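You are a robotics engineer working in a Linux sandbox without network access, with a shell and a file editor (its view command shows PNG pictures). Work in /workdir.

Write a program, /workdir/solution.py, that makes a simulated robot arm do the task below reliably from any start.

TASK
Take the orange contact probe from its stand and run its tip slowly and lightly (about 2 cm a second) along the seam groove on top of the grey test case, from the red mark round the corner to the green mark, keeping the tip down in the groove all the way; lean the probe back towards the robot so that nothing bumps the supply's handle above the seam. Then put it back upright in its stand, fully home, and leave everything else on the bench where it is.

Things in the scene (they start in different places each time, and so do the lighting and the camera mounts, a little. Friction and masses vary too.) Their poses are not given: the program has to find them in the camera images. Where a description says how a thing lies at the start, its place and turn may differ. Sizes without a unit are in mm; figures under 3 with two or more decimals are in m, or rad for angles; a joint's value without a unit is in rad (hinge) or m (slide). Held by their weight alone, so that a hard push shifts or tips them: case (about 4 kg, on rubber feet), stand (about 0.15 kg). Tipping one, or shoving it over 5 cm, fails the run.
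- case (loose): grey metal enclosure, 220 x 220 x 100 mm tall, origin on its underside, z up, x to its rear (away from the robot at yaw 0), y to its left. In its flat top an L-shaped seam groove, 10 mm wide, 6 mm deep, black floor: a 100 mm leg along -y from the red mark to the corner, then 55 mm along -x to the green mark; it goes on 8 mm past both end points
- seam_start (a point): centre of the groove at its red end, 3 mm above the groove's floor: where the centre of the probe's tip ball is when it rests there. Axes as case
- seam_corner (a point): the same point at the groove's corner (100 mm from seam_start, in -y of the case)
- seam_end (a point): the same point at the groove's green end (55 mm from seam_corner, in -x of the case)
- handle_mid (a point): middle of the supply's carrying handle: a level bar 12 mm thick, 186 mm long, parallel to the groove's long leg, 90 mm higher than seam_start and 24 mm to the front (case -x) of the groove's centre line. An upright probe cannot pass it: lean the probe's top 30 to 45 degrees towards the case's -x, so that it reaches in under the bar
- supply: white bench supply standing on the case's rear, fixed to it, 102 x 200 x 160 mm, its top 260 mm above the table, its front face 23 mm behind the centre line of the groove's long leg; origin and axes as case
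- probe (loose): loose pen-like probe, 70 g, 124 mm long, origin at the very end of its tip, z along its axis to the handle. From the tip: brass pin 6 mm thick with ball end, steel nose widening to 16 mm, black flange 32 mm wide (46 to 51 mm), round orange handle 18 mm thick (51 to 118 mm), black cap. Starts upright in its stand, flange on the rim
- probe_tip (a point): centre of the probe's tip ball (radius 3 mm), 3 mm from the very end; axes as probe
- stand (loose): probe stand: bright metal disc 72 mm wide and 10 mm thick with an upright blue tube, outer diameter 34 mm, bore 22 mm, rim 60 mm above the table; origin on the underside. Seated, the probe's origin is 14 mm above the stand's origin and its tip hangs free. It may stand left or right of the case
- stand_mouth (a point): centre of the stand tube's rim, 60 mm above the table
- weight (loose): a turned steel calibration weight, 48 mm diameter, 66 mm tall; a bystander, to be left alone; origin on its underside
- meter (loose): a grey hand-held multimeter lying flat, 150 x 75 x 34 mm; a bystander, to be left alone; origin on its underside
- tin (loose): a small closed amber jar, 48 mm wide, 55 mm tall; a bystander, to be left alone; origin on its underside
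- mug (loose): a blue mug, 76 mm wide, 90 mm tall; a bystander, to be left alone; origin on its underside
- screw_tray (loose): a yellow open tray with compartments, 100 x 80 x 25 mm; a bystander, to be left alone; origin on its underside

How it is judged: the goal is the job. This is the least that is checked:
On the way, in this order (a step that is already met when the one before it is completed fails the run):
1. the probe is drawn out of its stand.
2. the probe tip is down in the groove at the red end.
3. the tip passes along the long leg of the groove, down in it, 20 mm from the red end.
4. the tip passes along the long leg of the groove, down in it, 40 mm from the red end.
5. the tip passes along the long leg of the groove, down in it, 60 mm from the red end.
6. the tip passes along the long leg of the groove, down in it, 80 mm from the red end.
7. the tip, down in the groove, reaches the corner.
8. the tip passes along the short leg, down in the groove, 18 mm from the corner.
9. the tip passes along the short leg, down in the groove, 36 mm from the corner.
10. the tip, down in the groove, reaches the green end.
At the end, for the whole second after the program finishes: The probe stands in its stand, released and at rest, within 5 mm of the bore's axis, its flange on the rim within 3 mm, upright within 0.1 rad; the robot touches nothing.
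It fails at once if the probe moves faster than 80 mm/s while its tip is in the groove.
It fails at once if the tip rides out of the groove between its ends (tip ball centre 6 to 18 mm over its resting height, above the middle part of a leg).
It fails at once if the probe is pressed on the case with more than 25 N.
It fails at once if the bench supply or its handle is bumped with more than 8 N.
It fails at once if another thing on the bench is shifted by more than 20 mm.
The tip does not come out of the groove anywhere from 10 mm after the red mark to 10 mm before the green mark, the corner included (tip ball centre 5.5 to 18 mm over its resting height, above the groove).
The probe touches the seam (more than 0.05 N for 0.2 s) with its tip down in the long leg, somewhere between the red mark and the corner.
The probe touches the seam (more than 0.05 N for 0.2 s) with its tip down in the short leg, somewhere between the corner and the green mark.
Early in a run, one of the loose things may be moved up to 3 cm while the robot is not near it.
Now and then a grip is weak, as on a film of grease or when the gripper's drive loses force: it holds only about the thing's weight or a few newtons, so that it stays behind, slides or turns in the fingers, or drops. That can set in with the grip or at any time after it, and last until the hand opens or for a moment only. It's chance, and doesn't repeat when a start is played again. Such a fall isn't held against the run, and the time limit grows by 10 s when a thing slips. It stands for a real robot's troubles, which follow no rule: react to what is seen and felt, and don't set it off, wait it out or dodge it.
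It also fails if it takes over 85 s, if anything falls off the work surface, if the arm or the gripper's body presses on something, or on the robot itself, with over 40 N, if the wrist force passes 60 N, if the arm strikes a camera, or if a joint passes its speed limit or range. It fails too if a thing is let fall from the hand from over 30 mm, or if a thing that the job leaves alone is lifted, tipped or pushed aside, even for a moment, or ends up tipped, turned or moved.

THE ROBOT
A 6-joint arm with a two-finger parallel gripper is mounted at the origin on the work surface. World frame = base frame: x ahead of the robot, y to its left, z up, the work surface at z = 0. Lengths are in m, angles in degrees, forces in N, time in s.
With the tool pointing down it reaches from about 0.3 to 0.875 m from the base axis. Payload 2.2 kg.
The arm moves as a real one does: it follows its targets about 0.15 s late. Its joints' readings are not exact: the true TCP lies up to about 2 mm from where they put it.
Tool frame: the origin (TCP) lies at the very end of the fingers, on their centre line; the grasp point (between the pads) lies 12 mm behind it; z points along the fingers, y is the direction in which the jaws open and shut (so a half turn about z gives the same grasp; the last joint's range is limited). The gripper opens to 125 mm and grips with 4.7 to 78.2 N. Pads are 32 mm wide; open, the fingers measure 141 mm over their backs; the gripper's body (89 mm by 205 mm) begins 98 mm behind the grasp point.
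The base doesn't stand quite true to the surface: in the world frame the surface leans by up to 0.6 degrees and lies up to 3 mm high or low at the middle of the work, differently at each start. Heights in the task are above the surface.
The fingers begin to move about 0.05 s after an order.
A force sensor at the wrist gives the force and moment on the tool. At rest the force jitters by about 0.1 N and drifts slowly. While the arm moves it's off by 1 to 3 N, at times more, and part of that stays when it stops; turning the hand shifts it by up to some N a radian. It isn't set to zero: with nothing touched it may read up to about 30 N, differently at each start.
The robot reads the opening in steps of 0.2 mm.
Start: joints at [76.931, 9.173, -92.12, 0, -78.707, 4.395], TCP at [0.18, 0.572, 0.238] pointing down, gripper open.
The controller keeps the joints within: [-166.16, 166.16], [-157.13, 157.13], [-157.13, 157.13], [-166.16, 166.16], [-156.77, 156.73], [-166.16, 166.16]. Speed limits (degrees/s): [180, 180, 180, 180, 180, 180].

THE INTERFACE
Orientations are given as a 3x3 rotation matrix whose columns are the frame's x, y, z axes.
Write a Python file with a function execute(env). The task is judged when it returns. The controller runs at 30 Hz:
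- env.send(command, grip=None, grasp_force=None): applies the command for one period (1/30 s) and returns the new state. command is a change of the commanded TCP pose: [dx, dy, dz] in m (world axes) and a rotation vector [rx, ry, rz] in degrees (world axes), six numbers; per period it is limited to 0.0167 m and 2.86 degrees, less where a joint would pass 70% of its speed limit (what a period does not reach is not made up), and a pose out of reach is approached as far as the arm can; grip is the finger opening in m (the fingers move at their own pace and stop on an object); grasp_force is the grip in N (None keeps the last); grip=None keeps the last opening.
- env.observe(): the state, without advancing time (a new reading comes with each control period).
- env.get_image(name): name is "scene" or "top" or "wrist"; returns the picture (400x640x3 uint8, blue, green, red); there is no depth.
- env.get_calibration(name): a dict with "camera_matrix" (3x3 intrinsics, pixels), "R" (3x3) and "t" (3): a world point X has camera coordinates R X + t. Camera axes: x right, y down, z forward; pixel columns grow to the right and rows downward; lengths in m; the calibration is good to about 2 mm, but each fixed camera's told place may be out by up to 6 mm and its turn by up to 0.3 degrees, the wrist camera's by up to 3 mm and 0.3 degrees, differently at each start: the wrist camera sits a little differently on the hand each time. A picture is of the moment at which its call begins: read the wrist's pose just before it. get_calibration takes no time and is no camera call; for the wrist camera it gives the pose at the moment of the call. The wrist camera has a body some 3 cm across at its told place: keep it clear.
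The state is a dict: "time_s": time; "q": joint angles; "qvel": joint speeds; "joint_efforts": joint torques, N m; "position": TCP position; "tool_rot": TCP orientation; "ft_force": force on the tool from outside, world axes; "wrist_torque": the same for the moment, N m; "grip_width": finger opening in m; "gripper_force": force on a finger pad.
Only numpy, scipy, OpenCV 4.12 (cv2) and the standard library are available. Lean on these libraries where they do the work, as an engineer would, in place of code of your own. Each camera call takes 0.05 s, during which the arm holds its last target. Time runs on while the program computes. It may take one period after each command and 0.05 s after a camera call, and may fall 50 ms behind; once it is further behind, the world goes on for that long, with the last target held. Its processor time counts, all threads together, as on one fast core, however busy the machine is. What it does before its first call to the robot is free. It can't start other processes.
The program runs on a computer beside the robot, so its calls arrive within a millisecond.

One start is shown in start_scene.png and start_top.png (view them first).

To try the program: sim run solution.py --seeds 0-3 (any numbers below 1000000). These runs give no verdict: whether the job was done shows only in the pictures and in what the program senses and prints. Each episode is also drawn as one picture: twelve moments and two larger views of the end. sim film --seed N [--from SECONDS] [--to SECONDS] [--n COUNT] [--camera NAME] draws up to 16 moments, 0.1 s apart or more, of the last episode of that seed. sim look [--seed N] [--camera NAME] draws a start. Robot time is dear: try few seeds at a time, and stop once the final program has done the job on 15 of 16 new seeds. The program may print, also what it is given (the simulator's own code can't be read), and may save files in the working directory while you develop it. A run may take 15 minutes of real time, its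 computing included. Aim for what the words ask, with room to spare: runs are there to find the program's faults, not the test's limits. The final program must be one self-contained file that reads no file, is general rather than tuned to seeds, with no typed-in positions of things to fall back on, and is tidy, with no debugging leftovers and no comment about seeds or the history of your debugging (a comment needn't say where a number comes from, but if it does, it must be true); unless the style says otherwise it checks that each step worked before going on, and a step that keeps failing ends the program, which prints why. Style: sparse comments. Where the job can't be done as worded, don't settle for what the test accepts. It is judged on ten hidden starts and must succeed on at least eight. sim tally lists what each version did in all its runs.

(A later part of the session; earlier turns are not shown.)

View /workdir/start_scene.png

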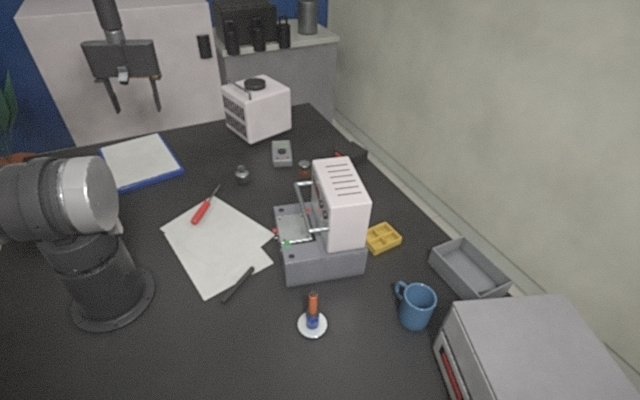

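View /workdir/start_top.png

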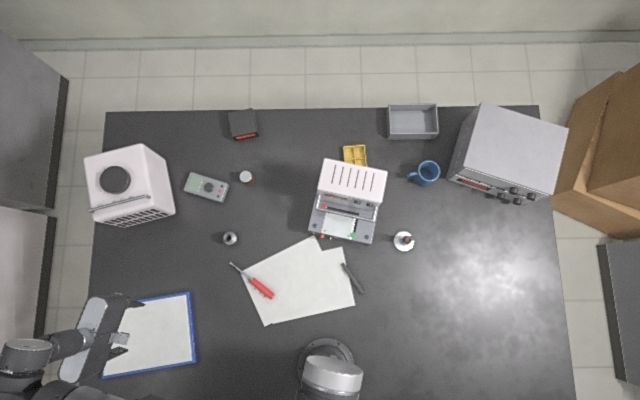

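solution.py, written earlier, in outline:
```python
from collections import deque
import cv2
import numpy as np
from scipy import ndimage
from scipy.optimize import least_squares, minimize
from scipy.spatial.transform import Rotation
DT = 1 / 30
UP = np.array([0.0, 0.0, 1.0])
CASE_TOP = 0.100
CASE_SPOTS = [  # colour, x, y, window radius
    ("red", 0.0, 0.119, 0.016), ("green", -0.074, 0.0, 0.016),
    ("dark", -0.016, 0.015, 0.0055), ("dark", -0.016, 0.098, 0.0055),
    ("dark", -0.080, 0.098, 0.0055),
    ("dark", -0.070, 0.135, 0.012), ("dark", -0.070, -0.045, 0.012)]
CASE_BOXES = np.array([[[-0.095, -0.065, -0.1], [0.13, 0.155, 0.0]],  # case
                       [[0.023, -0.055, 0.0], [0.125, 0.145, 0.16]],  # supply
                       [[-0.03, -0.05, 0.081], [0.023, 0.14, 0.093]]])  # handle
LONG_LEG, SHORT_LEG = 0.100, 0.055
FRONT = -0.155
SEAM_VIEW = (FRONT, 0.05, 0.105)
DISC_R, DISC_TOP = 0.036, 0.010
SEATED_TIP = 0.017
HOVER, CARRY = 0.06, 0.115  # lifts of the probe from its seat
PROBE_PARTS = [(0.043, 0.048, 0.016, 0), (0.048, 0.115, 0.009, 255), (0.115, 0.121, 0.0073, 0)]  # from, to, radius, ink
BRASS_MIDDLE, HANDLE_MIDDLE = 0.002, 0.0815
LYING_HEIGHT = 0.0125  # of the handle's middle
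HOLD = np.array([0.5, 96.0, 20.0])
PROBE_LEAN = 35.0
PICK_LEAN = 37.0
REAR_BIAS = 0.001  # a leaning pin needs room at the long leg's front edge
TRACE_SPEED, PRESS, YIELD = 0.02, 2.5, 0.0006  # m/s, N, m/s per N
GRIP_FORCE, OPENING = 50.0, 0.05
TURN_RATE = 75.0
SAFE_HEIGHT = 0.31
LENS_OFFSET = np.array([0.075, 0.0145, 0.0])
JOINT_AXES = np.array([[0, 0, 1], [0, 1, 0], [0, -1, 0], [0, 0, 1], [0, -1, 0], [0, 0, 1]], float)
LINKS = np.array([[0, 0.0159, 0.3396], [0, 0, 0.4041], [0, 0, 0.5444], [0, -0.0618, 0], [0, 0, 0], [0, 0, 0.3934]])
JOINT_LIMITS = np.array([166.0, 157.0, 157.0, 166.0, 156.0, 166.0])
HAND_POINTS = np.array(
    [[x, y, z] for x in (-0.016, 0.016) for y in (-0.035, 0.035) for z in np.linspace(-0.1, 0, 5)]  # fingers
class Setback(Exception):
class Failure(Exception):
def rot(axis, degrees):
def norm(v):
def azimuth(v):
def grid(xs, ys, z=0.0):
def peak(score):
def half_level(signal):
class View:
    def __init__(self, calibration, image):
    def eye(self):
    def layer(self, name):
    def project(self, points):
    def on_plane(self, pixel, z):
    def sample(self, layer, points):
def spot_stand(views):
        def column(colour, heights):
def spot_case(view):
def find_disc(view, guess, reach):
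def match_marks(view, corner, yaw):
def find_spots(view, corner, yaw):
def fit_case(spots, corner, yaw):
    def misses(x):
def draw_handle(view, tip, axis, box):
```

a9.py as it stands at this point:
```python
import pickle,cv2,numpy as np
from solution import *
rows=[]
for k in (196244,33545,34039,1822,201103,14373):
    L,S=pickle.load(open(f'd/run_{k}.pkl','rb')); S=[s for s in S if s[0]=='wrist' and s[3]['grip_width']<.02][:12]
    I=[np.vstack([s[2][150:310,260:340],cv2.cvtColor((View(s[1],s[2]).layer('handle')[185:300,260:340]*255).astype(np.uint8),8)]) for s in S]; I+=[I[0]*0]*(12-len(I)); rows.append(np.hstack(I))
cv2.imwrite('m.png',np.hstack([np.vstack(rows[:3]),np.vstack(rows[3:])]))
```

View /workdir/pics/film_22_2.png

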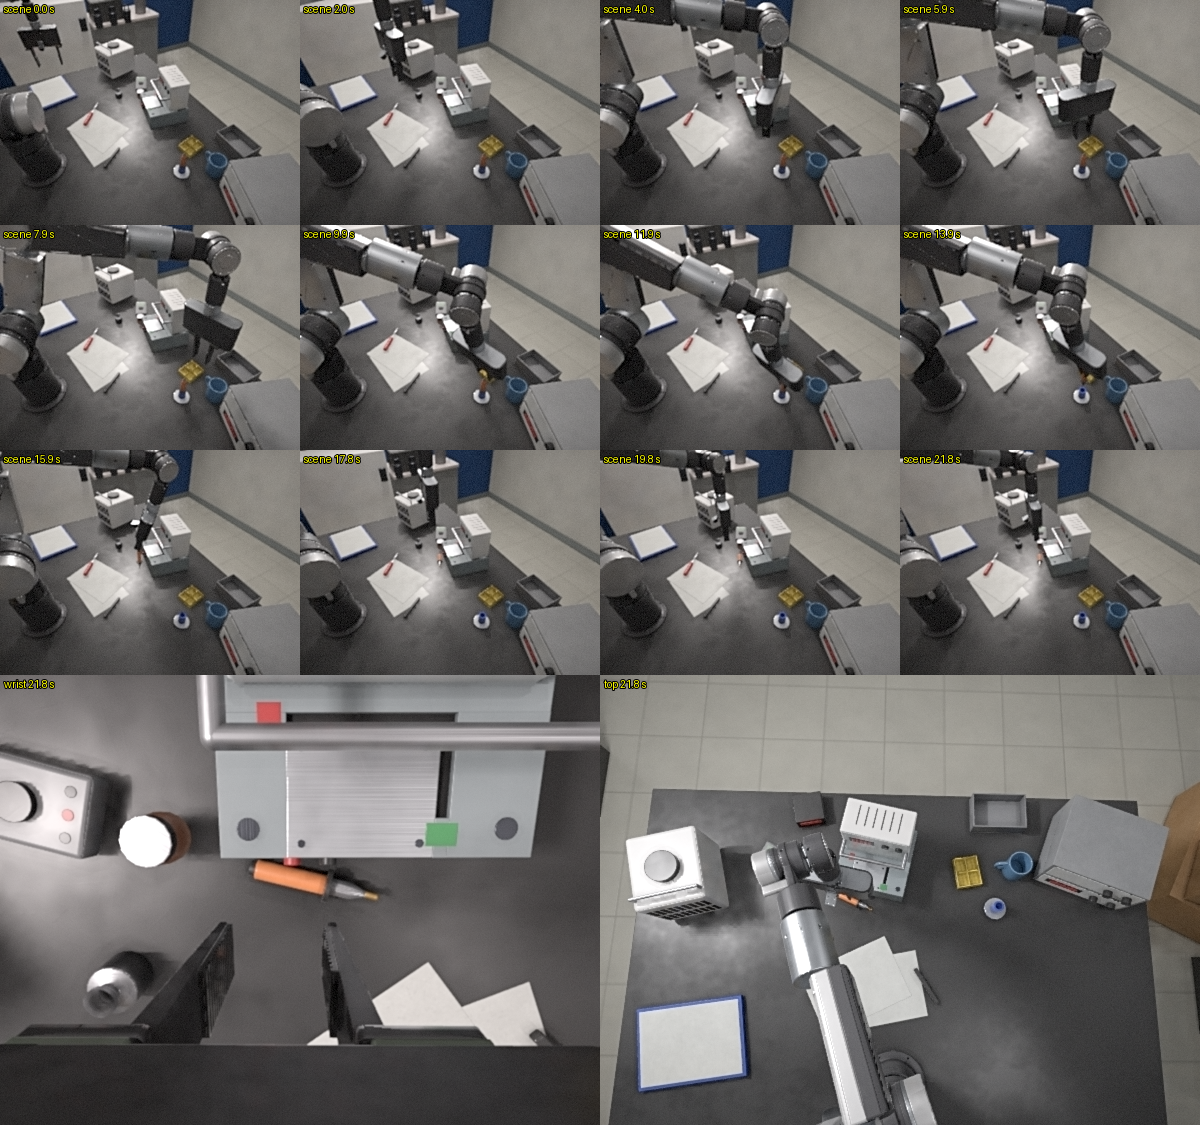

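```bash
cd /workdir; cat > gf.py <<'E'
import sys,pickle,re,numpy as np
for k in re.findall(r'key (\d+)',open(sys.argv[1]).read()):
    L,S=pickle.load(open(f'd/run_{k}.pkl','rb')); ev=[(round(s['time_s'],1),round(s['gripper_force'],1)) for s in L if .0165<s['grip_width']<.0185 and 1<s['gripper_force']<40]
    print(k,len(ev),ev[:2],ev[-2:])
E
sim run dev.py --seeds 8-15 > o1.txt; grep -v -e drawn -e 'lens' -e ' red ' -e ' disc ' o1.txt | cut -c1-190; python3 gf.py o1.txt
```

```text
seed 8: ran (43.05 s, 0.05 s of it while the program computed)
  peaks (forces smoothed over 0.04 s; joint_speed as a share of its limit): {'wrist_N': 4.24, 'joint_speed': 0.43}
  printed:
    key 331299
    7.8 s: seated [-0.0345 -0.2928  3.7182] 0.928819477558136
    10.3 s: hold [93.9658 18.829 ] 0.9821939468383789 49.9
    11.4 s: hold [94.0958 19.0496] 0.9803467988967896 49.9
    15.2 s: hold [94.3442 19.831 ] 0.9879137277603149 49.9
    15.3 s: case [array([0.6639, 0.0652, 0.1045]), np.float64(8.157605489481387)] 7
    17.6 s: miss [ 0.6029 -0.1924 -0.    ]
    20.8 s: touch True -2.2 [0.7898 0.2519 2.8239] [ 0.9366  0.1099 -0.    ]
    26.4 s: leg mean [0.7948 0.7712 2.6033 0.67   0.4639] min [-0.1951  0.1321  0.7542  0.      0.    ] max [1.8533 1.5044 4.285  1.1656 0.7879]
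    29.9 s: leg mean [ 0.5398  0.1903  2.4798 -0.0498 -0.1113] min [ 0.006  -0.3613  1.5505 -0.0577 -0.2253] max [1.252  0.7687 3.2533 0.     0.078 ]
    29.9 s: short 1.4315256518009079
    31.3 s: hold [94.2861 19.8548] 0.9889859557151794 49.9
    34.5 s: hold [94.3054 19.7894] 0.9754972457885742 49.9
    35.5 s: stand shift [-0.4441 -0.9793  0.    ]
    39.0 s: home True -0.5
    41.7 s: stand shift [-0.4712 -1.0063  0.    ]
    41.7 s: seated [ 0.172  -0.5394  0.0688] 0.9386433362960815
    41.7 s: done
seed 9: ran (62.63 s, 0.22 s of it while the program computed)
  peaks (forces smoothed over 0.04 s; joint_speed as a share of its limit): {'wrist_N': 6.06, 'joint_speed': 0.43}
  printed:
    key 120506
    8.0 s: seated [0.1751 0.824  4.0576] 0.9494271278381348
    10.5 s: hold [95.0975 18.7658] 0.9871111512184143 50.0
    11.5 s: hold [93.9963 19.7818] 0.9737359285354614 50.0
    15.3 s: hold [94.4379 18.9485] 0.9834010004997253 50.0
    15.3 s: case [array([0.5924, 0.0441, 0.1042]), np.float64(8.004268660700502)] 7
    17.7 s: the tip is not where it should be
    19.8 s: hold [93.3364 13.4852] 0.98102205991745 50.0
    19.8 s: HOLD [93.28   13.3841] 0.9819235801696777
    22.9 s: hold [94.2322 13.4334] 0.977989673614502 50.0
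    23.9 s: stand shift [-0.3389 -1.105   0.    ]
    26.2 s: home True 3.2
    28.4 s: stand shift [-0.1377 -0.7464 -0.    ]
    28.4 s: seated [1.0065 0.7983 0.1565] 0.9381757974624634
    31.0 s: hold [95.0204 19.1732] 0.9854351282119751 50.0
    32.0 s: hold [94.8278 19.1839] 0.9781566262245178 50.0
    35.8 s: hold [94.8629 19.1546] 0.9843226671218872 50.0
    35.9 s: case [array([0.5924, 0.0442, 0.1041]), np.float64(8.008865494318997)] 7
    38.1 s: miss [0.3952 0.9862 0.    ]
    40.8 s: touch True -1.0 [0.2673 0.0503 2.8647] [1.0868 0.1429 0.    ]
    46.5 s: leg mean [0.5596 0.634  2.6902 0.3413 0.5688] min [-0.3551 -0.1072  1.0972  0.      0.    ] max [1.4803 1.447  4.3538 0.6165 1.0072]
    50.0 s: leg mean [ 0.5459  0.114   2.5622 -0.0316 -0.1137] min [-0.1124 -0.3489  1.0677 -0.0353 -0.3083] max [1.0535 0.7946 3.3783 0.     0.1232]
    50.0 s: short 0.7157814537421467
    51.4 s: hold [94.576  19.0379] 0.9847320318222046 50.0
    54.6 s: hold [95.0849 19.3761] 0.9797244668006897 50.0
    55.5 s: stand shift [-0.1174 -0.7828  0.    ]
    59.1 s: home True -0.4
    61.2 s: stand shift [-0.1575 -0.6932  0.    ]
    61.2 s: seated [0.3072 0.0995 0.2734] 0.939429759979248
    61.2 s: done
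seed 10: ran (49.87 s, 0.13 s of it while the program computed)
  peaks (forces smoothed over 0.04 s; joint_speed as a share of its limit): {'wrist_N': 4.36, 'joint_speed': 0.4}
  printed:
    key 276599
    9.8 s: seated [0.0274 0.5468 4.0577] 0.9069397449493408
    12.3 s: hold [98.3482 18.7188] 0.9837185740470886 50.0
    12.8 s: the probe left the fingers
    14.5 s: stand shift [-0.4553  0.0285  0.    ]
    14.5 s: seated [-0.2252  0.9876  0.1482] 0.8999902009963989
    15.3 s: stand shift [-0.4935  0.033   0.    ]
    15.3 s: seated [-0.2416  1.0183  0.0652] 0.8769539594650269
    17.8 s: hold [98.4116 18.8421] 0.9818259477615356 50.0
    18.9 s: hold [98.102  19.1595] 0.965339720249176 50.0
    22.4 s: hold [97.8008 20.0831] 0.9865861535072327 50.0
    22.5 s: case [array([ 0.6583, -0.0742,  0.1042]), np.float64(-9.96228811455831)] 7
    23.3 s: case [array([ 0.6583, -0.0742,  0.1041]), np.float64(-9.919869160650126)] 7
    25.6 s: miss [2.0916 0.0159 0.    ]
    28.4 s: touch True -1.3 [-0.5337 -0.0808  3.1071] [ 0.8281 -0.0563 -0.    ]
    34.1 s: leg mean [-0.0227  0.5122  2.5741 -0.0589  0.4203] min [-0.9993 -0.159   1.7674 -0.0683  0.    ] max [0.5914 1.6111 5.0696 0.     0.7541]
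    37.5 s: leg mean [ 0.6209 -0.1287  2.5094  0.0083 -0.1525] min [-0.0037 -0.6842  1.7193  0.     -0.3214] max [1.2641 0.4033 3.2661 0.0141 0.0107]
    37.5 s: short 1.5197480173793632
    38.9 s: hold [97.7395 20.1673] 0.9868660569190979 50.0
    41.8 s: hold [98.0867 19.1095] 0.9586339592933655 50.0
    42.8 s: stand shift [-0.8     0.1997  0.    ]
    46.3 s: home True -0.4
    48.5 s: stand shift [-0.8329  0.1928  0.    ]
    48.5 s: seated [ 0.3589  0.0173 -0.0105] 0.8973739147186279
    48.5 s: done
seed 11: ran (45.75 s, 0.1 s of it while the program computed)
  peaks (forces smoothed over 0.04 s; joint_speed as a share of its limit): {'wrist_N': 3.57, 'joint_speed': 0.43}
  printed:
    key 162508
    8.4 s: seated [-0.2135  0.0846 -2.5808] 0.9529270529747009
    10.9 s: hold [96.4586 19.9891] 0.9852293729782104 49.9
    12.0 s: hold [96.6668 19.6557] 0.985852837562561 49.9
    17.2 s: hold [97.0972 19.6045] 0.9879766702651978 49.9
    17.2 s: case [array([ 0.5745, -0.1315,  0.1004]), np.float64(-13.480138234787916)] 7
    18.1 s: case [array([ 0.5745, -0.1315,  0.1007]), np.float64(-13.480608984144293)] 7
    20.4 s: miss [ 0.9798  0.0566 -0.    ]
    23.6 s: touch True -2.5 [-0.2545  0.212   2.7657] [0.598  0.0989 0.    ]
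    29.3 s: leg mean [ 0.1349  0.8022  2.6692 -0.0022  0.4829] min [-0.6314  0.1161  1.9121 -0.0079  0.    ] max [0.9335 1.5384 4.1684 0.021  0.5818]
    32.7 s: leg mean [ 0.724   0.2907  2.2263 -0.0706 -0.3275] min [ 0.1512 -0.2188  1.4034 -0.0801 -0.5592] max [1.1742 0.868  3.0911 0.     0.0799]
    32.7 s: short 1.478825595919886
    34.1 s: hold [96.7028 19.5727] 0.9873263835906982 50.0
    37.6 s: hold [96.8629 20.0893] 0.9842502474784851 50.0
    38.6 s: stand shift [-0.5931 -0.9268  0.    ]
    42.2 s: home True -0.6
    44.4 s: stand shift [-0.5902 -0.8649  0.    ]
    44.4 s: seated [ 0.276  -0.5266  0.0986] 0.9492921829223633
    44.4 s: done
seed 12: ran (47.69 s, 0.11 s of it while the program computed)
  peaks (forces smoothed over 0.04 s; joint_speed as a share of its limit): {'wrist_N': 4.88, 'joint_speed': 0.4}
  printed:
    key 103455
    10.0 s: seated [-0.0746  0.816   4.6863] 0.9322239756584167
    12.5 s: hold [95.495  19.4501] 0.9825287461280823 50.0
    13.6 s: hold [95.6879 19.3003] 0.9812095165252686 50.0
    18.6 s: hold [96.2576 20.5324] 0.9827459454536438 50.0
    18.6 s: case [array([0.5372, 0.0796, 0.1065]), np.float64(-9.17507024573883)] 7
    19.5 s: case [array([0.5371, 0.0795, 0.1067]), np.float64(-9.259376362984108)] 7
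    21.7 s: miss [ 1.0197 -0.3356  0.    ]
    25.9 s: touch True -5.4 [-0.4866 -0.0039  2.9362] [0.7809 0.2585 0.    ]
    31.6 s: leg mean [ 0.1566  0.5717  2.6798 -0.0038  0.462 ] min [-0.8476 -0.0318  1.8244 -0.0239  0.    ] max [0.7419 1.4265 4.446  0.0101 0.6097]
    35.0 s: leg mean [ 0.7164  0.0188  2.2108  0.0016 -0.2968] min [ 0.0962 -0.6107  1.5125 -0.0006 -0.5951] max [1.3707 0.5321 2.6739 0.002  0.0062]
    35.0 s: short 1.2720347779129337
    36.5 s: hold [95.7169 20.9919] 0.9794378280639648 50.0
    39.7 s: hold [95.8644 19.0757] 0.9810542464256287 50.0
    40.6 s: stand shift [-0.0977  0.1844  0.    ]
    44.2 s: home True -0.5
    46.3 s: stand shift [0.0074 0.0113 0.    ]
    46.3 s: seated [ 0.6253 -0.635   0.2544] 0.9452818036079407
    46.3 s: done
seed 13: ran (51.16 s, 0.06 s of it while the program computed)
  peaks (forces smoothed over 0.04 s; joint_speed as a share of its limit): {'wrist_N': 5.27, 'joint_speed': 0.4}
  printed:
    key 89879
    9.0 s: seated [ 0.2624 -0.2625  4.4193] 0.9028097987174988
    11.4 s: hold [92.9996 18.7895] 0.9550163745880127 49.9
    11.4 s: HOLD [93.0379 18.8621] 0.9544355869293213
    11.4 s: the probe slipped in the fingers
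    11.5 s: hold [92.7169 18.6765] 0.9602975249290466 49.9
    13.1 s: home True 2.4
    15.8 s: stand shift [-0.0351  0.0383  0.    ]
    15.8 s: seated [ 0.9008 -0.7779 -0.1006] 0.8985507488250732
    18.3 s: hold [95.6943 19.3317] 0.9497324228286743 49.9
    19.4 s: hold [96.1915 20.0298] 0.951681911945343 49.9
    23.0 s: hold [96.7367 20.3332] 0.9837427735328674 49.9
    23.0 s: case [array([0.6459, 0.0214, 0.1062]), np.float64(-6.9293738715737385)] 7
    23.9 s: case [array([0.6461, 0.0213, 0.106 ]), np.float64(-6.8961509419704665)] 7
    26.1 s: miss [ 1.8254 -0.2036  0.    ]
    29.6 s: touch True -3.4 [-0.5218 -0.0626  3.1013] [ 0.7291  0.1497 -0.    ]
    35.3 s: leg mean [ 0.0547  0.6621  2.5952 -0.0522  0.4585] min [-0.9348 -0.1242  1.7325 -0.0613  0.    ] max [0.6274 1.5069 4.9971 0.     0.7462]
    38.8 s: leg mean [ 0.6542  0.2189  2.4476 -0.0314 -0.2328] min [ 0.0148 -0.5013  1.112  -0.0392 -0.3933] max [1.139  0.7112 3.2411 0.     0.    ]
    38.8 s: short 1.5748935449031511
    40.2 s: hold [96.7597 20.0399] 0.9853754639625549 49.9
    43.1 s: hold [96.1566 19.5163] 0.9679095149040222 49.9
    44.1 s: stand shift [0.1088 0.0385 0.    ]
    47.7 s: home True -0.5
    49.8 s: stand shift [ 0.1803 -0.1119  0.    ]
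    49.8 s: seated [ 0.6302 -0.718  -0.065 ] 0.9009414911270142
    49.8 s: done
seed 14: ran (82.71 s, 0.23 s of it while the program computed)
  peaks (forces smoothed over 0.04 s; joint_speed as a share of its limit): {'wrist_N': 5.25, 'joint_speed': 0.43}
  printed:
    key 190745
    8.2 s: seated [0.5006 0.8026 1.4697] 0.8898832201957703
    10.7 s: hold [93.1663 18.3016] 0.9473232626914978 49.9
    11.8 s: hold [92.8662 18.6942] 0.9658480286598206 49.9
    11.8 s: HOLD [92.8662 18.6942] 0.9658480286598206
    11.8 s: the probe slipped in the fingers
    11.9 s: hold [92.7427 18.7284] 0.964358925819397 49.9
    12.9 s: hold [92.782  18.5893] 0.9766268134117126 49.9
    13.9 s: stand shift [-0.2433 -0.8216  0.    ]
    16.4 s: home True 2.7
    19.0 s: stand shift [-0.0282 -0.7179  0.    ]
    19.0 s: seated [-0.3165  0.2503  0.0032] 0.9175512194633484
    21.6 s: hold [99.3501 17.0989] 0.9690539836883545 50.0
    21.6 s: HOLD [98.926  17.1281] 0.9656134843826294
    21.6 s: the probe slipped in the fingers
    21.6 s: hold [98.5661 17.3528] 0.973343014717102 50.0
    25.0 s: home True -3.2
    27.1 s: stand shift [-1.2314 -1.6092  0.    ]
    27.1 s: seated [1.4987 1.7187 0.1229] 0.8908082842826843
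    29.7 s: hold [98.8718 17.806 ] 0.9671377539634705 50.0
    30.8 s: hold [98.0779 17.2919] 0.9778545498847961 50.0
    35.9 s: hold [98.2768 21.0811] 0.9870193004608154 50.0
    36.0 s: case [array([ 0.6186, -0.1452,  0.1045]), np.float64(10.219873352684608)] 6
    36.8 s: case [array([ 0.6186, -0.1452,  0.1046]), np.float64(10.219866183091836)] 7
    39.0 s: miss [2.5069 0.31   0.    ]
    42.8 s: touch True -4.0 [-0.964   0.1318  3.1539] None
    42.8 s: the probe gave way at touch-down
    44.9 s: hold [98.3988 21.2369] 0.9840569496154785 50.0
    48.1 s: hold [98.289  18.2149] 0.978451132774353 50.0
    49.0 s: stand shift [-0.0371 -0.041   0.    ]
    52.6 s: home True -0.5
    54.7 s: stand shift [0.1059 0.0418 0.    ]
    54.7 s: seated [-0.2232  0.1542  0.0492] 0.9172970056533813
    57.3 s: hold [97.5881 18.0498] 0.9744544625282288 50.0
    58.4 s: hold [97.9488 17.5633] 0.9708982706069946 50.0
    63.5 s: hold [97.6281 20.7957] 0.9835743308067322 50.0
    63.5 s: case [array([ 0.6185, -0.1453,  0.1047]), np.float64(10.195294785371697)] 7
    65.7 s: miss [ 1.7302  0.6281 -0.    ]
    69.3 s: touch True -3.6 [-0.7717  0.1124  3.4983] None
    69.3 s: the probe gave way at touch-down
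    71.4 s: hold [97.5808 20.794 ] 0.9816519618034363 50.0
    74.6 s: hold [97.4919 18.1098] 0.9815672636032104 50.0
    75.6 s: stand shift [-0.9548 -1.616   0.    ]
    79.2 s: home True -0.5
    81.3 s: stand shift [-0.7864 -1.5098  0.    ]
    81.3 s: seated [ 1.7945  1.0942 -0.1003] 0.8996842503547668
    81.3 s: stopped: the seam could not be traced
seed 15: ran (72.48 s, 0.13 s of it while the program computed)
  peaks (forces smoothed over 0.04 s; joint_speed as a share of its limit): {'wrist_N': 4.9, 'joint_speed': 0.43}
  printed:
    key 73994
    8.1 s: seated [ 0.3622 -0.5567  1.2994] 0.8892527222633362
    10.7 s: hold [93.049  17.2403] 0.9634168148040771 49.9
    11.7 s: hold [93.8156 17.9553] 0.9758796095848083 49.9
    15.7 s: hold [94.5152 20.5487] 0.9884869456291199 49.9
    15.8 s: case [array([ 0.632 , -0.1086,  0.1032]), np.float64(-13.46861081597906)] 6
    17.1 s: case [array([ 0.6322, -0.1084,  0.103 ]), np.float64(-13.5336070478058)] 6
    19.4 s: miss [ 0.4725 -0.6964  0.    ]
    23.8 s: touch True -6.1 [-0.1754 -0.0323  3.108 ] None
    23.8 s: the probe gave way at touch-down
    25.9 s: hold [94.7549 20.1157] 0.9791415929794312 49.9
    29.3 s: hold [93.6137 18.7998] 0.9796046018600464 49.9
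    30.2 s: stand shift [-0.5653 -0.7251  0.    ]
    34.4 s: home True -2.4
    36.5 s: stand shift [-0.4697 -0.6374  0.    ]
    36.5 s: seated [ 1.6222 -0.4213  0.1621] 0.8946775794029236
    39.1 s: hold [97.0908 17.6146] 0.9623746871948242 50.0
    40.2 s: hold [97.3485 18.2972] 0.9729524850845337 50.0
    44.2 s: hold [97.9226 20.9331] 0.9858803749084473 50.0
    44.2 s: case [array([ 0.6321, -0.1084,  0.1027]), np.float64(-13.586702729589867)] 6
    46.4 s: miss [ 2.3461 -0.2199  0.    ]
    50.5 s: touch True -5.0 [-0.6603 -0.2189  3.0246] [ 0.6367  0.1572 -0.    ]
    56.2 s: leg mean [-0.0233  0.5584  2.3732 -0.0932  0.0681] min [-0.9442 -0.2023  1.5241 -0.1007 -0.4459] max [0.671  1.0968 4.4533 0.     0.6161]
    59.7 s: leg mean [ 0.6014  0.1381  2.3328 -0.038  -0.2483] min [-0.0988 -0.2623  1.5011 -0.0422 -0.4   ] max [1.1437 0.7727 2.8398 0.     0.0476]
    59.7 s: short 1.6140950980016513
    61.1 s: hold [97.9224 20.9904] 0.985503613948822 50.0
    64.5 s: hold [97.5347 18.7198] 0.9760189652442932 50.0
    65.4 s: stand shift [-0.4974 -0.6824  0.    ]
    68.9 s: home True -0.4
    71.1 s: stand shift [-0.2716 -0.5579  0.    ]
    71.1 s: seated [ 0.2119 -0.1497  0.0194] 0.8805306553840637
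    71.1 s: done
8 run
331299 0 [] []
120506 2 [(16.3, 37.4), (16.3, 12.5)] [(16.3, 37.4), (16.3, 12.5)]
276599 12 [(12.3, 15.7), (12.4, 7.4)] [(12.7, 5.8), (12.7, 5.8)]
162508 0 [] []
103455 0 [] []
89879 0 [] []
190745 0 [] []
73994 0 [] []
```

```bash
cd /workdir; cat > a9.py <<'E'
import pickle,cv2,numpy as np
from solution import *
rows=[]
for k,ts in ((89879,(9,11.4,23,26.1,29.6)),(190745,(8.2,10.7,35.9,39,42.8)),(73994,(8.1,10.7,15.7,19.4,23.8))):
    L,S=pickle.load(open(f'd/run_{k}.pkl','rb')); S=[s for s in S if s[0]=='wrist']; I=[]
    for t in ts:
        s=min(S,key=lambda s:abs(s[3]['time_s']-t+.05)); v=View(s[1],s[2]); c=np.s_[135:295,270:335]
        g=lambda x:cv2.cvtColor((x.clip(0,1)*255).astype(np.uint8),8)
        I+=[s[2][c],g(v.layer('handle')[c])] if t<16 or t in(23,35.9) else [s[2][c],g((v.layer('brass')[c]-.08)*6)]
    rows.append(np.hstack(I))
cv2.imwrite('m.png',cv2.resize(np.vstack(rows),None,fx=3,fy=3,interpolation=cv2.INTER_CUBIC))
E
python3 a9.py
```

View /workdir/m.png

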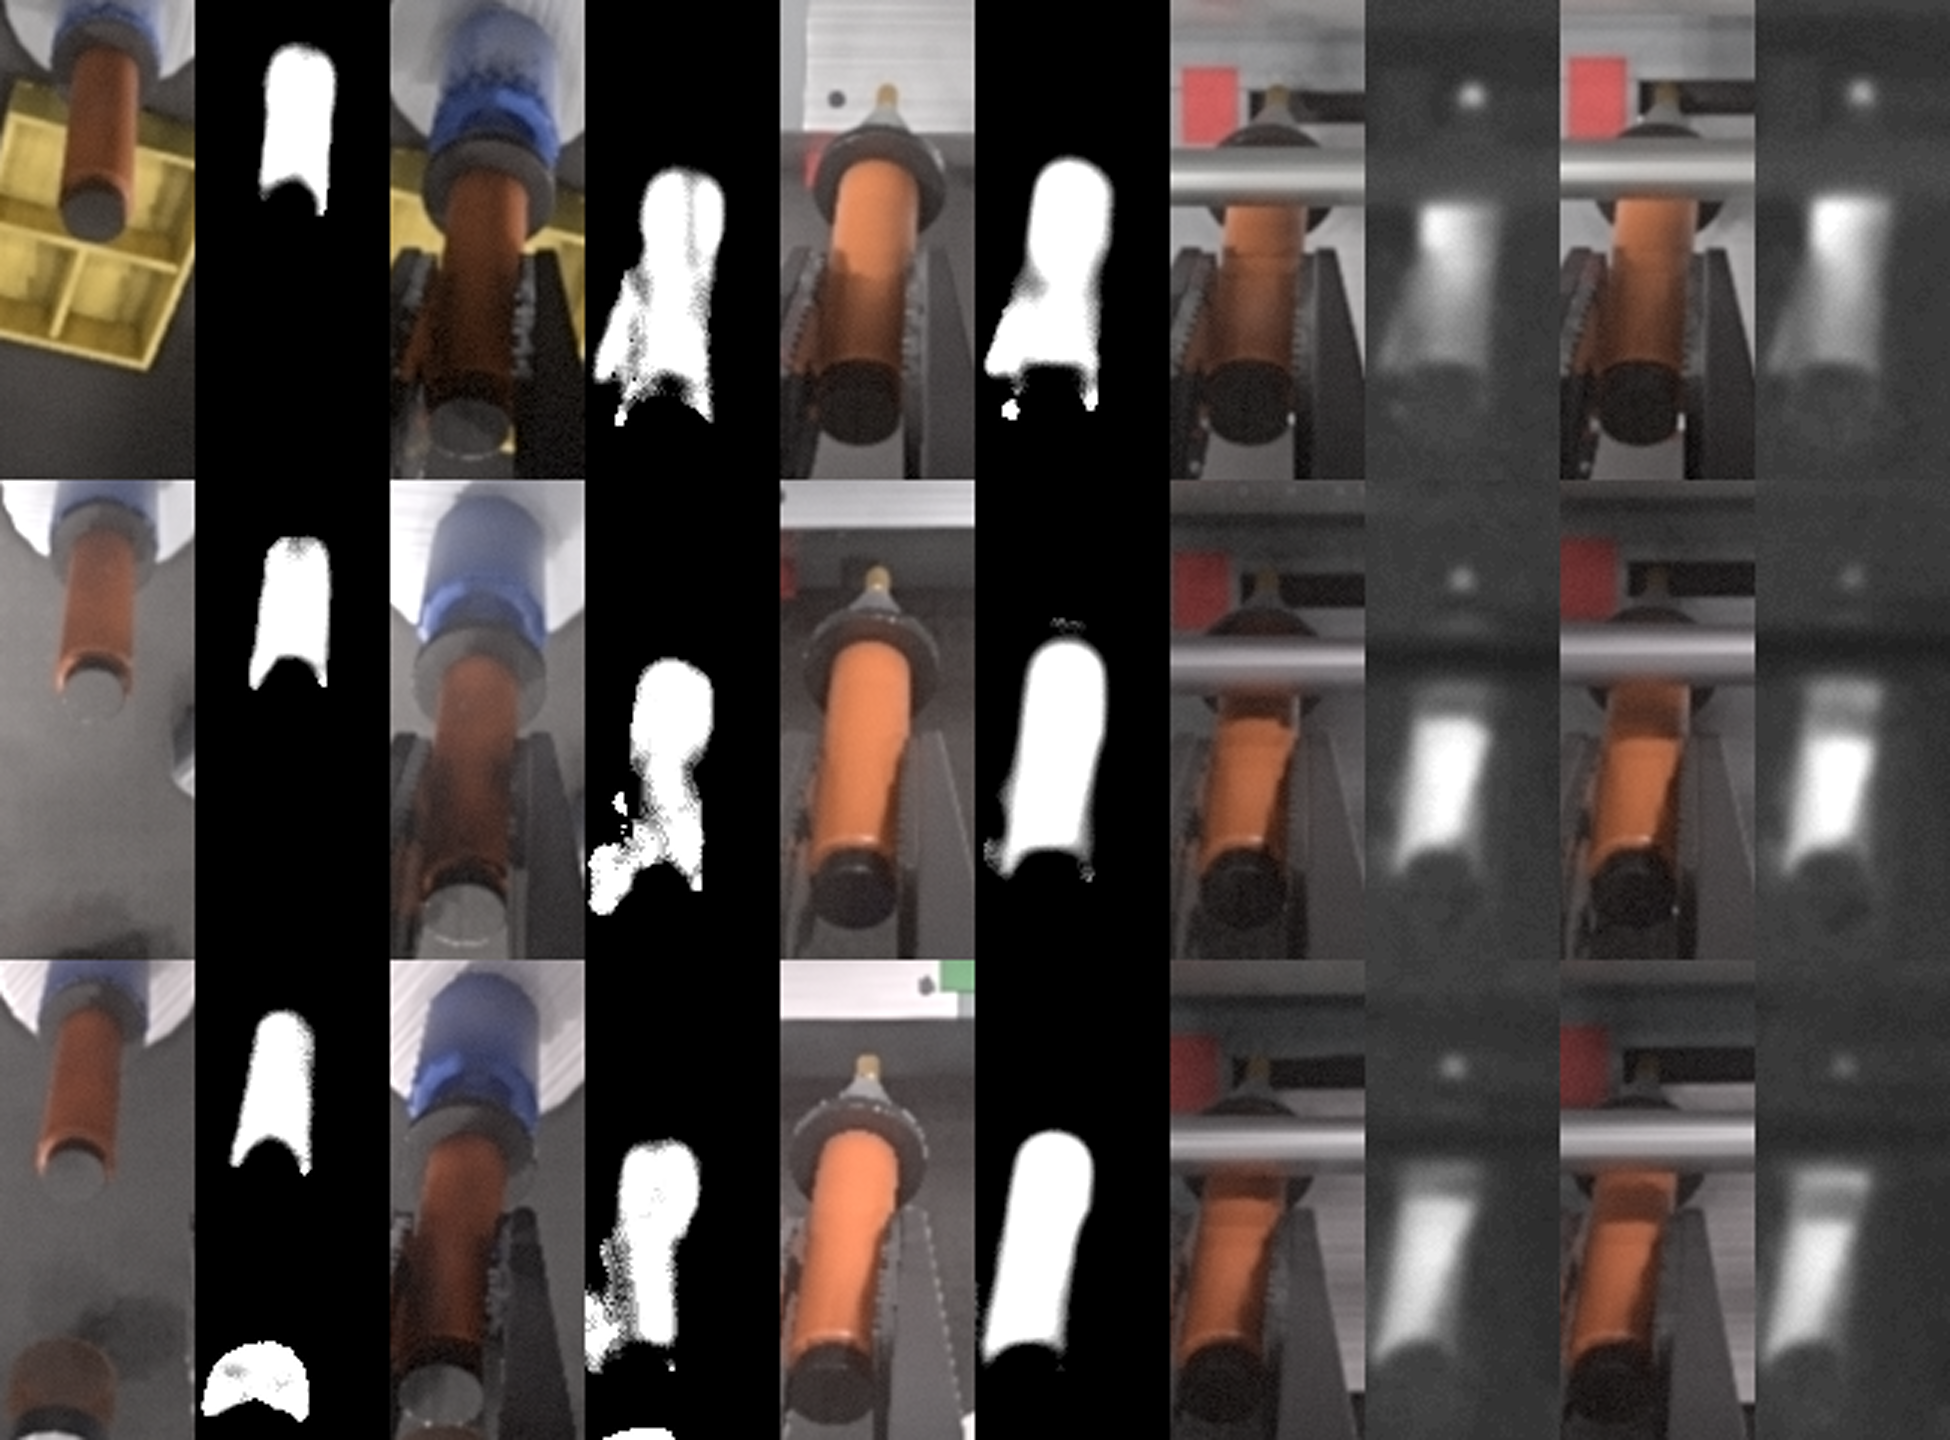

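```bash
cd /workdir; cat > a12.py <<'E'
import pickle,cv2,numpy as np,re
from solution import *
import solution
np.set_printoptions(precision=1,suppress=True,linewidth=220)
T=open('o1.txt').read()
runs=[(int(k),(float(a),float(b))) for k,a,b in re.findall(r'key (\d+)\n.*lens \[\s*(\S+)\s+(\S+?)\s*\]',T)]+[(165290,(1.7,.2)),(34039,(-.1,-1.9)),(1822,(-2.1,-3.2)),(14373,(1.1,-1.6))]
def layer(im,w,gate):
    b,g,r=cv2.split(cv2.GaussianBlur(im.astype(np.float32),(0,0),.6)); tot=b+g+r+45
    s=r-g-.5*(g-b).clip(0)
    top=cv2.dilate(cv2.blur(s,(3,3)),np.ones((w,w)))
    return (2.5*s/np.maximum(top,6)-.75).clip(0,1)*(cv2.dilate(cv2.blur(s/tot,(3,3)),np.ones((5,5)))>gate)
for k,e in runs:
    L,S=pickle.load(open(f'd/run_{k}.pkl','rb')); S=[s for s in S if s[0]=='wrist']
    def mk(s,opt):
        v=View(s[1],s[2]); st=s[3]; v.t=v.t-v.R@st['tool_rot']@[e[0]/1e3,e[1]/1e3,0]
        if opt: v.layers['handle']=layer(s[2],*opt)
        return v,st
    i0=next(i for i,s in enumerate(S) if s[3]['grip_width']<.02); H=[]
    for s in S[i0:]:
        if s[3]['grip_width']>.02 and len(H)>2: break
        if s[3]['grip_width']>.02: H=[]; continue
        H.append(s)
    print(k)
    for opt in (None,(9,.04),(13,.04)):
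        out=[];br=[]
        v,st=mk(S[2],opt); seat=st['position']+st['tool_rot']@held_probe(HOLD)[0]-UP*.07
        z=fit_probe([v],lambda x:(seat+x/1000,UP),[[0,0,0],[0,0,8]],np.zeros(3),np.array([.5,.5,16]))
        for s in H:
            v,st=mk(s,opt)
            def pl(x):
                t,a=held_probe([.5,*x]); return st['position']+st['tool_rot']@t,st['tool_rot']@a
            x,sh=fit_probe([v],pl,[HOLD[1:]],HOLD[1:],np.array([8,8.]),True)
            if x[1]>15: out.append(x)
            t,a=pl(HOLD[1:]); c=v.project(t+a*.002); p=cv2.GaussianBlur(cv2.getRectSubPix(v.layer('brass'),(23,23),tuple(c)),(0,0),1); p-=np.median(p); br.append(p[5:-5,5:-5].max()*255)
        out=np.array(out); print('  ',opt,'z',z[0],round(z[1],2),out.mean(0),np.ptp(out,axis=0),np.array(br) if opt is None else '')
E
python3 a12.py
```

```text
331299
   None z [ 0.1 -0.1  6.9] 0.92 [94.3 19.7] [0.5 1.9] [ 6.2 16.1 36.2 35.7 22.7 18.1 24.5 41.7 15.7 21.2]
   (9, 0.04) z [-0.3 -0.1  8. ] 0.96 [93.4 21. ] [2.9 1.9] 
   (13, 0.04) z [ 0.1 -0.2  7.3] 0.92 [93.8 20.1] [1.3 1.2] 
120506
   None z [0.  0.8 7.4] 0.94 [94.5 19.1] [1.1 1. ] [ 6.2 19.7 24.9 25.3  9.2  6.7  1.7  6.3]
   (9, 0.04) z [-0.2  0.8  8.5] 0.96 [94.1 20.3] [1.3 1. ] 
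   (13, 0.04) z [-0.   0.8  7.7] 0.95 [94.4 19.4] [0.7 0.7] 
276599
   None z [-0.1  0.7  6.3] 0.9 [97.9 19.7] [0.9 2.2] [ 5.4  8.  36.7 36.6 33.4 23.6 19.7 22.6 37.8  6.6 18.5]
   (9, 0.04) z [-0.2  0.6  6.8] 0.95 [97.6 20.3] [0.5 1.4] 
   (13, 0.04) z [-0.2  0.7  6.2] 0.9 [97.6 20. ] [0.4 1.6] 
162508
   None z [-0.   0.  -0.7] 0.95 [96.8 19.9] [0.7 0.8] [ 0.6 17.  27.9 27.9 29.9 19.7 15.3 17.9 39.  10.  11.2]
   (9, 0.04) z [-0.2 -0.   0.4] 0.97 [96.8 20.2] [1. 1.] 
   (13, 0.04) z [-0.  -0.  -0.4] 0.95 [96.8 20. ] [0.7 0.8] 
103455
   None z [-0.2  0.9  6.7] 0.93 [95.8 20.1] [0.9 2.3] [ 3.4 21.9 25.9 25.7 27.2 15.  10.2 21.9 32.4  8.3 12. ]
   (9, 0.04) z [-0.2  0.9  7.4] 0.94 [95.7 20.8] [0.5 2. ] 
   (13, 0.04) z [-0.1  1.   6.7] 0.93 [95.7 20.2] [0.9 2.2] 
89879
   None z [ 0.6 -0.5  6.6] 0.9 [96.4 20.1] [1.2 1.3] [10.7 30.2 26.6 26.5 27.  16.3 14.3 17.6 31.7 27.1 27.5]
   (9, 0.04) z [ 0.6 -0.4  6.9] 0.92 [94.8 22.3] [4.7 3.8] 
   (13, 0.04) z [ 0.3 -0.6  7.9] 0.9 [96.3 20.1] [1.2 1.3] 
190745
   None z [0.5 0.6 4.4] 0.88 [92.8 18.4] [0.6 0.8] [ 8.5 23.8 22.4 17.8 20.7]
   (9, 0.04) z [-0.1  0.6  5.3] 0.96 [93.1 20.3] [0.3 0.4] 
   (13, 0.04) z [0.  0.6 4.8] 0.95 [93.1 19.8] [0.4 0.5] 
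73994
   None z [ 0.5 -0.2  5.1] 0.88 [94.1 19.2] [1.7 3.3] [ 7.7 17.3 28.1 28.7 25.2  9.5  5.9 22.4  5.6 16.4]
   (9, 0.04) z [-0.2  0.2  6.8] 0.96 [94.3 21. ] [0.8 1.3] 
   (13, 0.04) z [-0.1 -0.   6.1] 0.95 [94.2 20.4] [0.9 1.4] 
165290
   None z [-0.   1.2 18. ] 0.95 [98.3 20.2] [0.5 1. ] [ 1.4 13.5  5.3 27.7 27.6 25.  14.3  9.3  8.6 31.6 15.4 19.7]
   (9, 0.04) z [-0.3  1.1 18.9] 0.96 [98.  21.1] [1.2 1.9] 
   (13, 0.04) z [-0.1  1.2 18.2] 0.95 [98.2 20.5] [0.7 1.4] 
34039
   None z [-0.2  1.1 18.9] 0.94 [97.1 20.2] [0.6 1.2] [ 0.2 13.8 12.5 28.6 28.1 28.4 17.5 11.2 12.9 29.3  8.2 20.3]
   (9, 0.04) z [-0.2  1.  19.8] 0.96 [96.8 20.5] [3.2 6.1] 
   (13, 0.04) z [-0.2  1.  19.1] 0.95 [97.1 20.7] [0.8 1.5] 
1822
   None z [ 0.3 -0.4 15.7] 0.92 [98.5 19.7] [1.2 1.4] [ 0.8 20.4  9.9 30.9 31.5 32.7 19.  16.6 20.  20.   7.9 19. ]
   (9, 0.04) z [-0.2 -0.4 16.6] 0.95 [98.  19.4] [2.7 5.1] 
   (13, 0.04) z [-0.  -0.3 16.1] 0.92 [98.3 19.8] [0.8 1.1] 
14373
   None z [-0.  -0.2 11.4] 0.96 [97.  20.3] [2.9 6.4] [ 0.5  2.6 16.9 29.5 29.2 12.5 11.2 16.9 38.   2.1 12.5  9.2]
   (9, 0.04) z [-0.1 -0.3 11.9] 0.97 [96.1 23. ] [ 6.2 10.8] 
   (13, 0.04) z [-0.2 -0.3 12. ] 0.96 [96.7 20.6] [3.1 6.1]
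```

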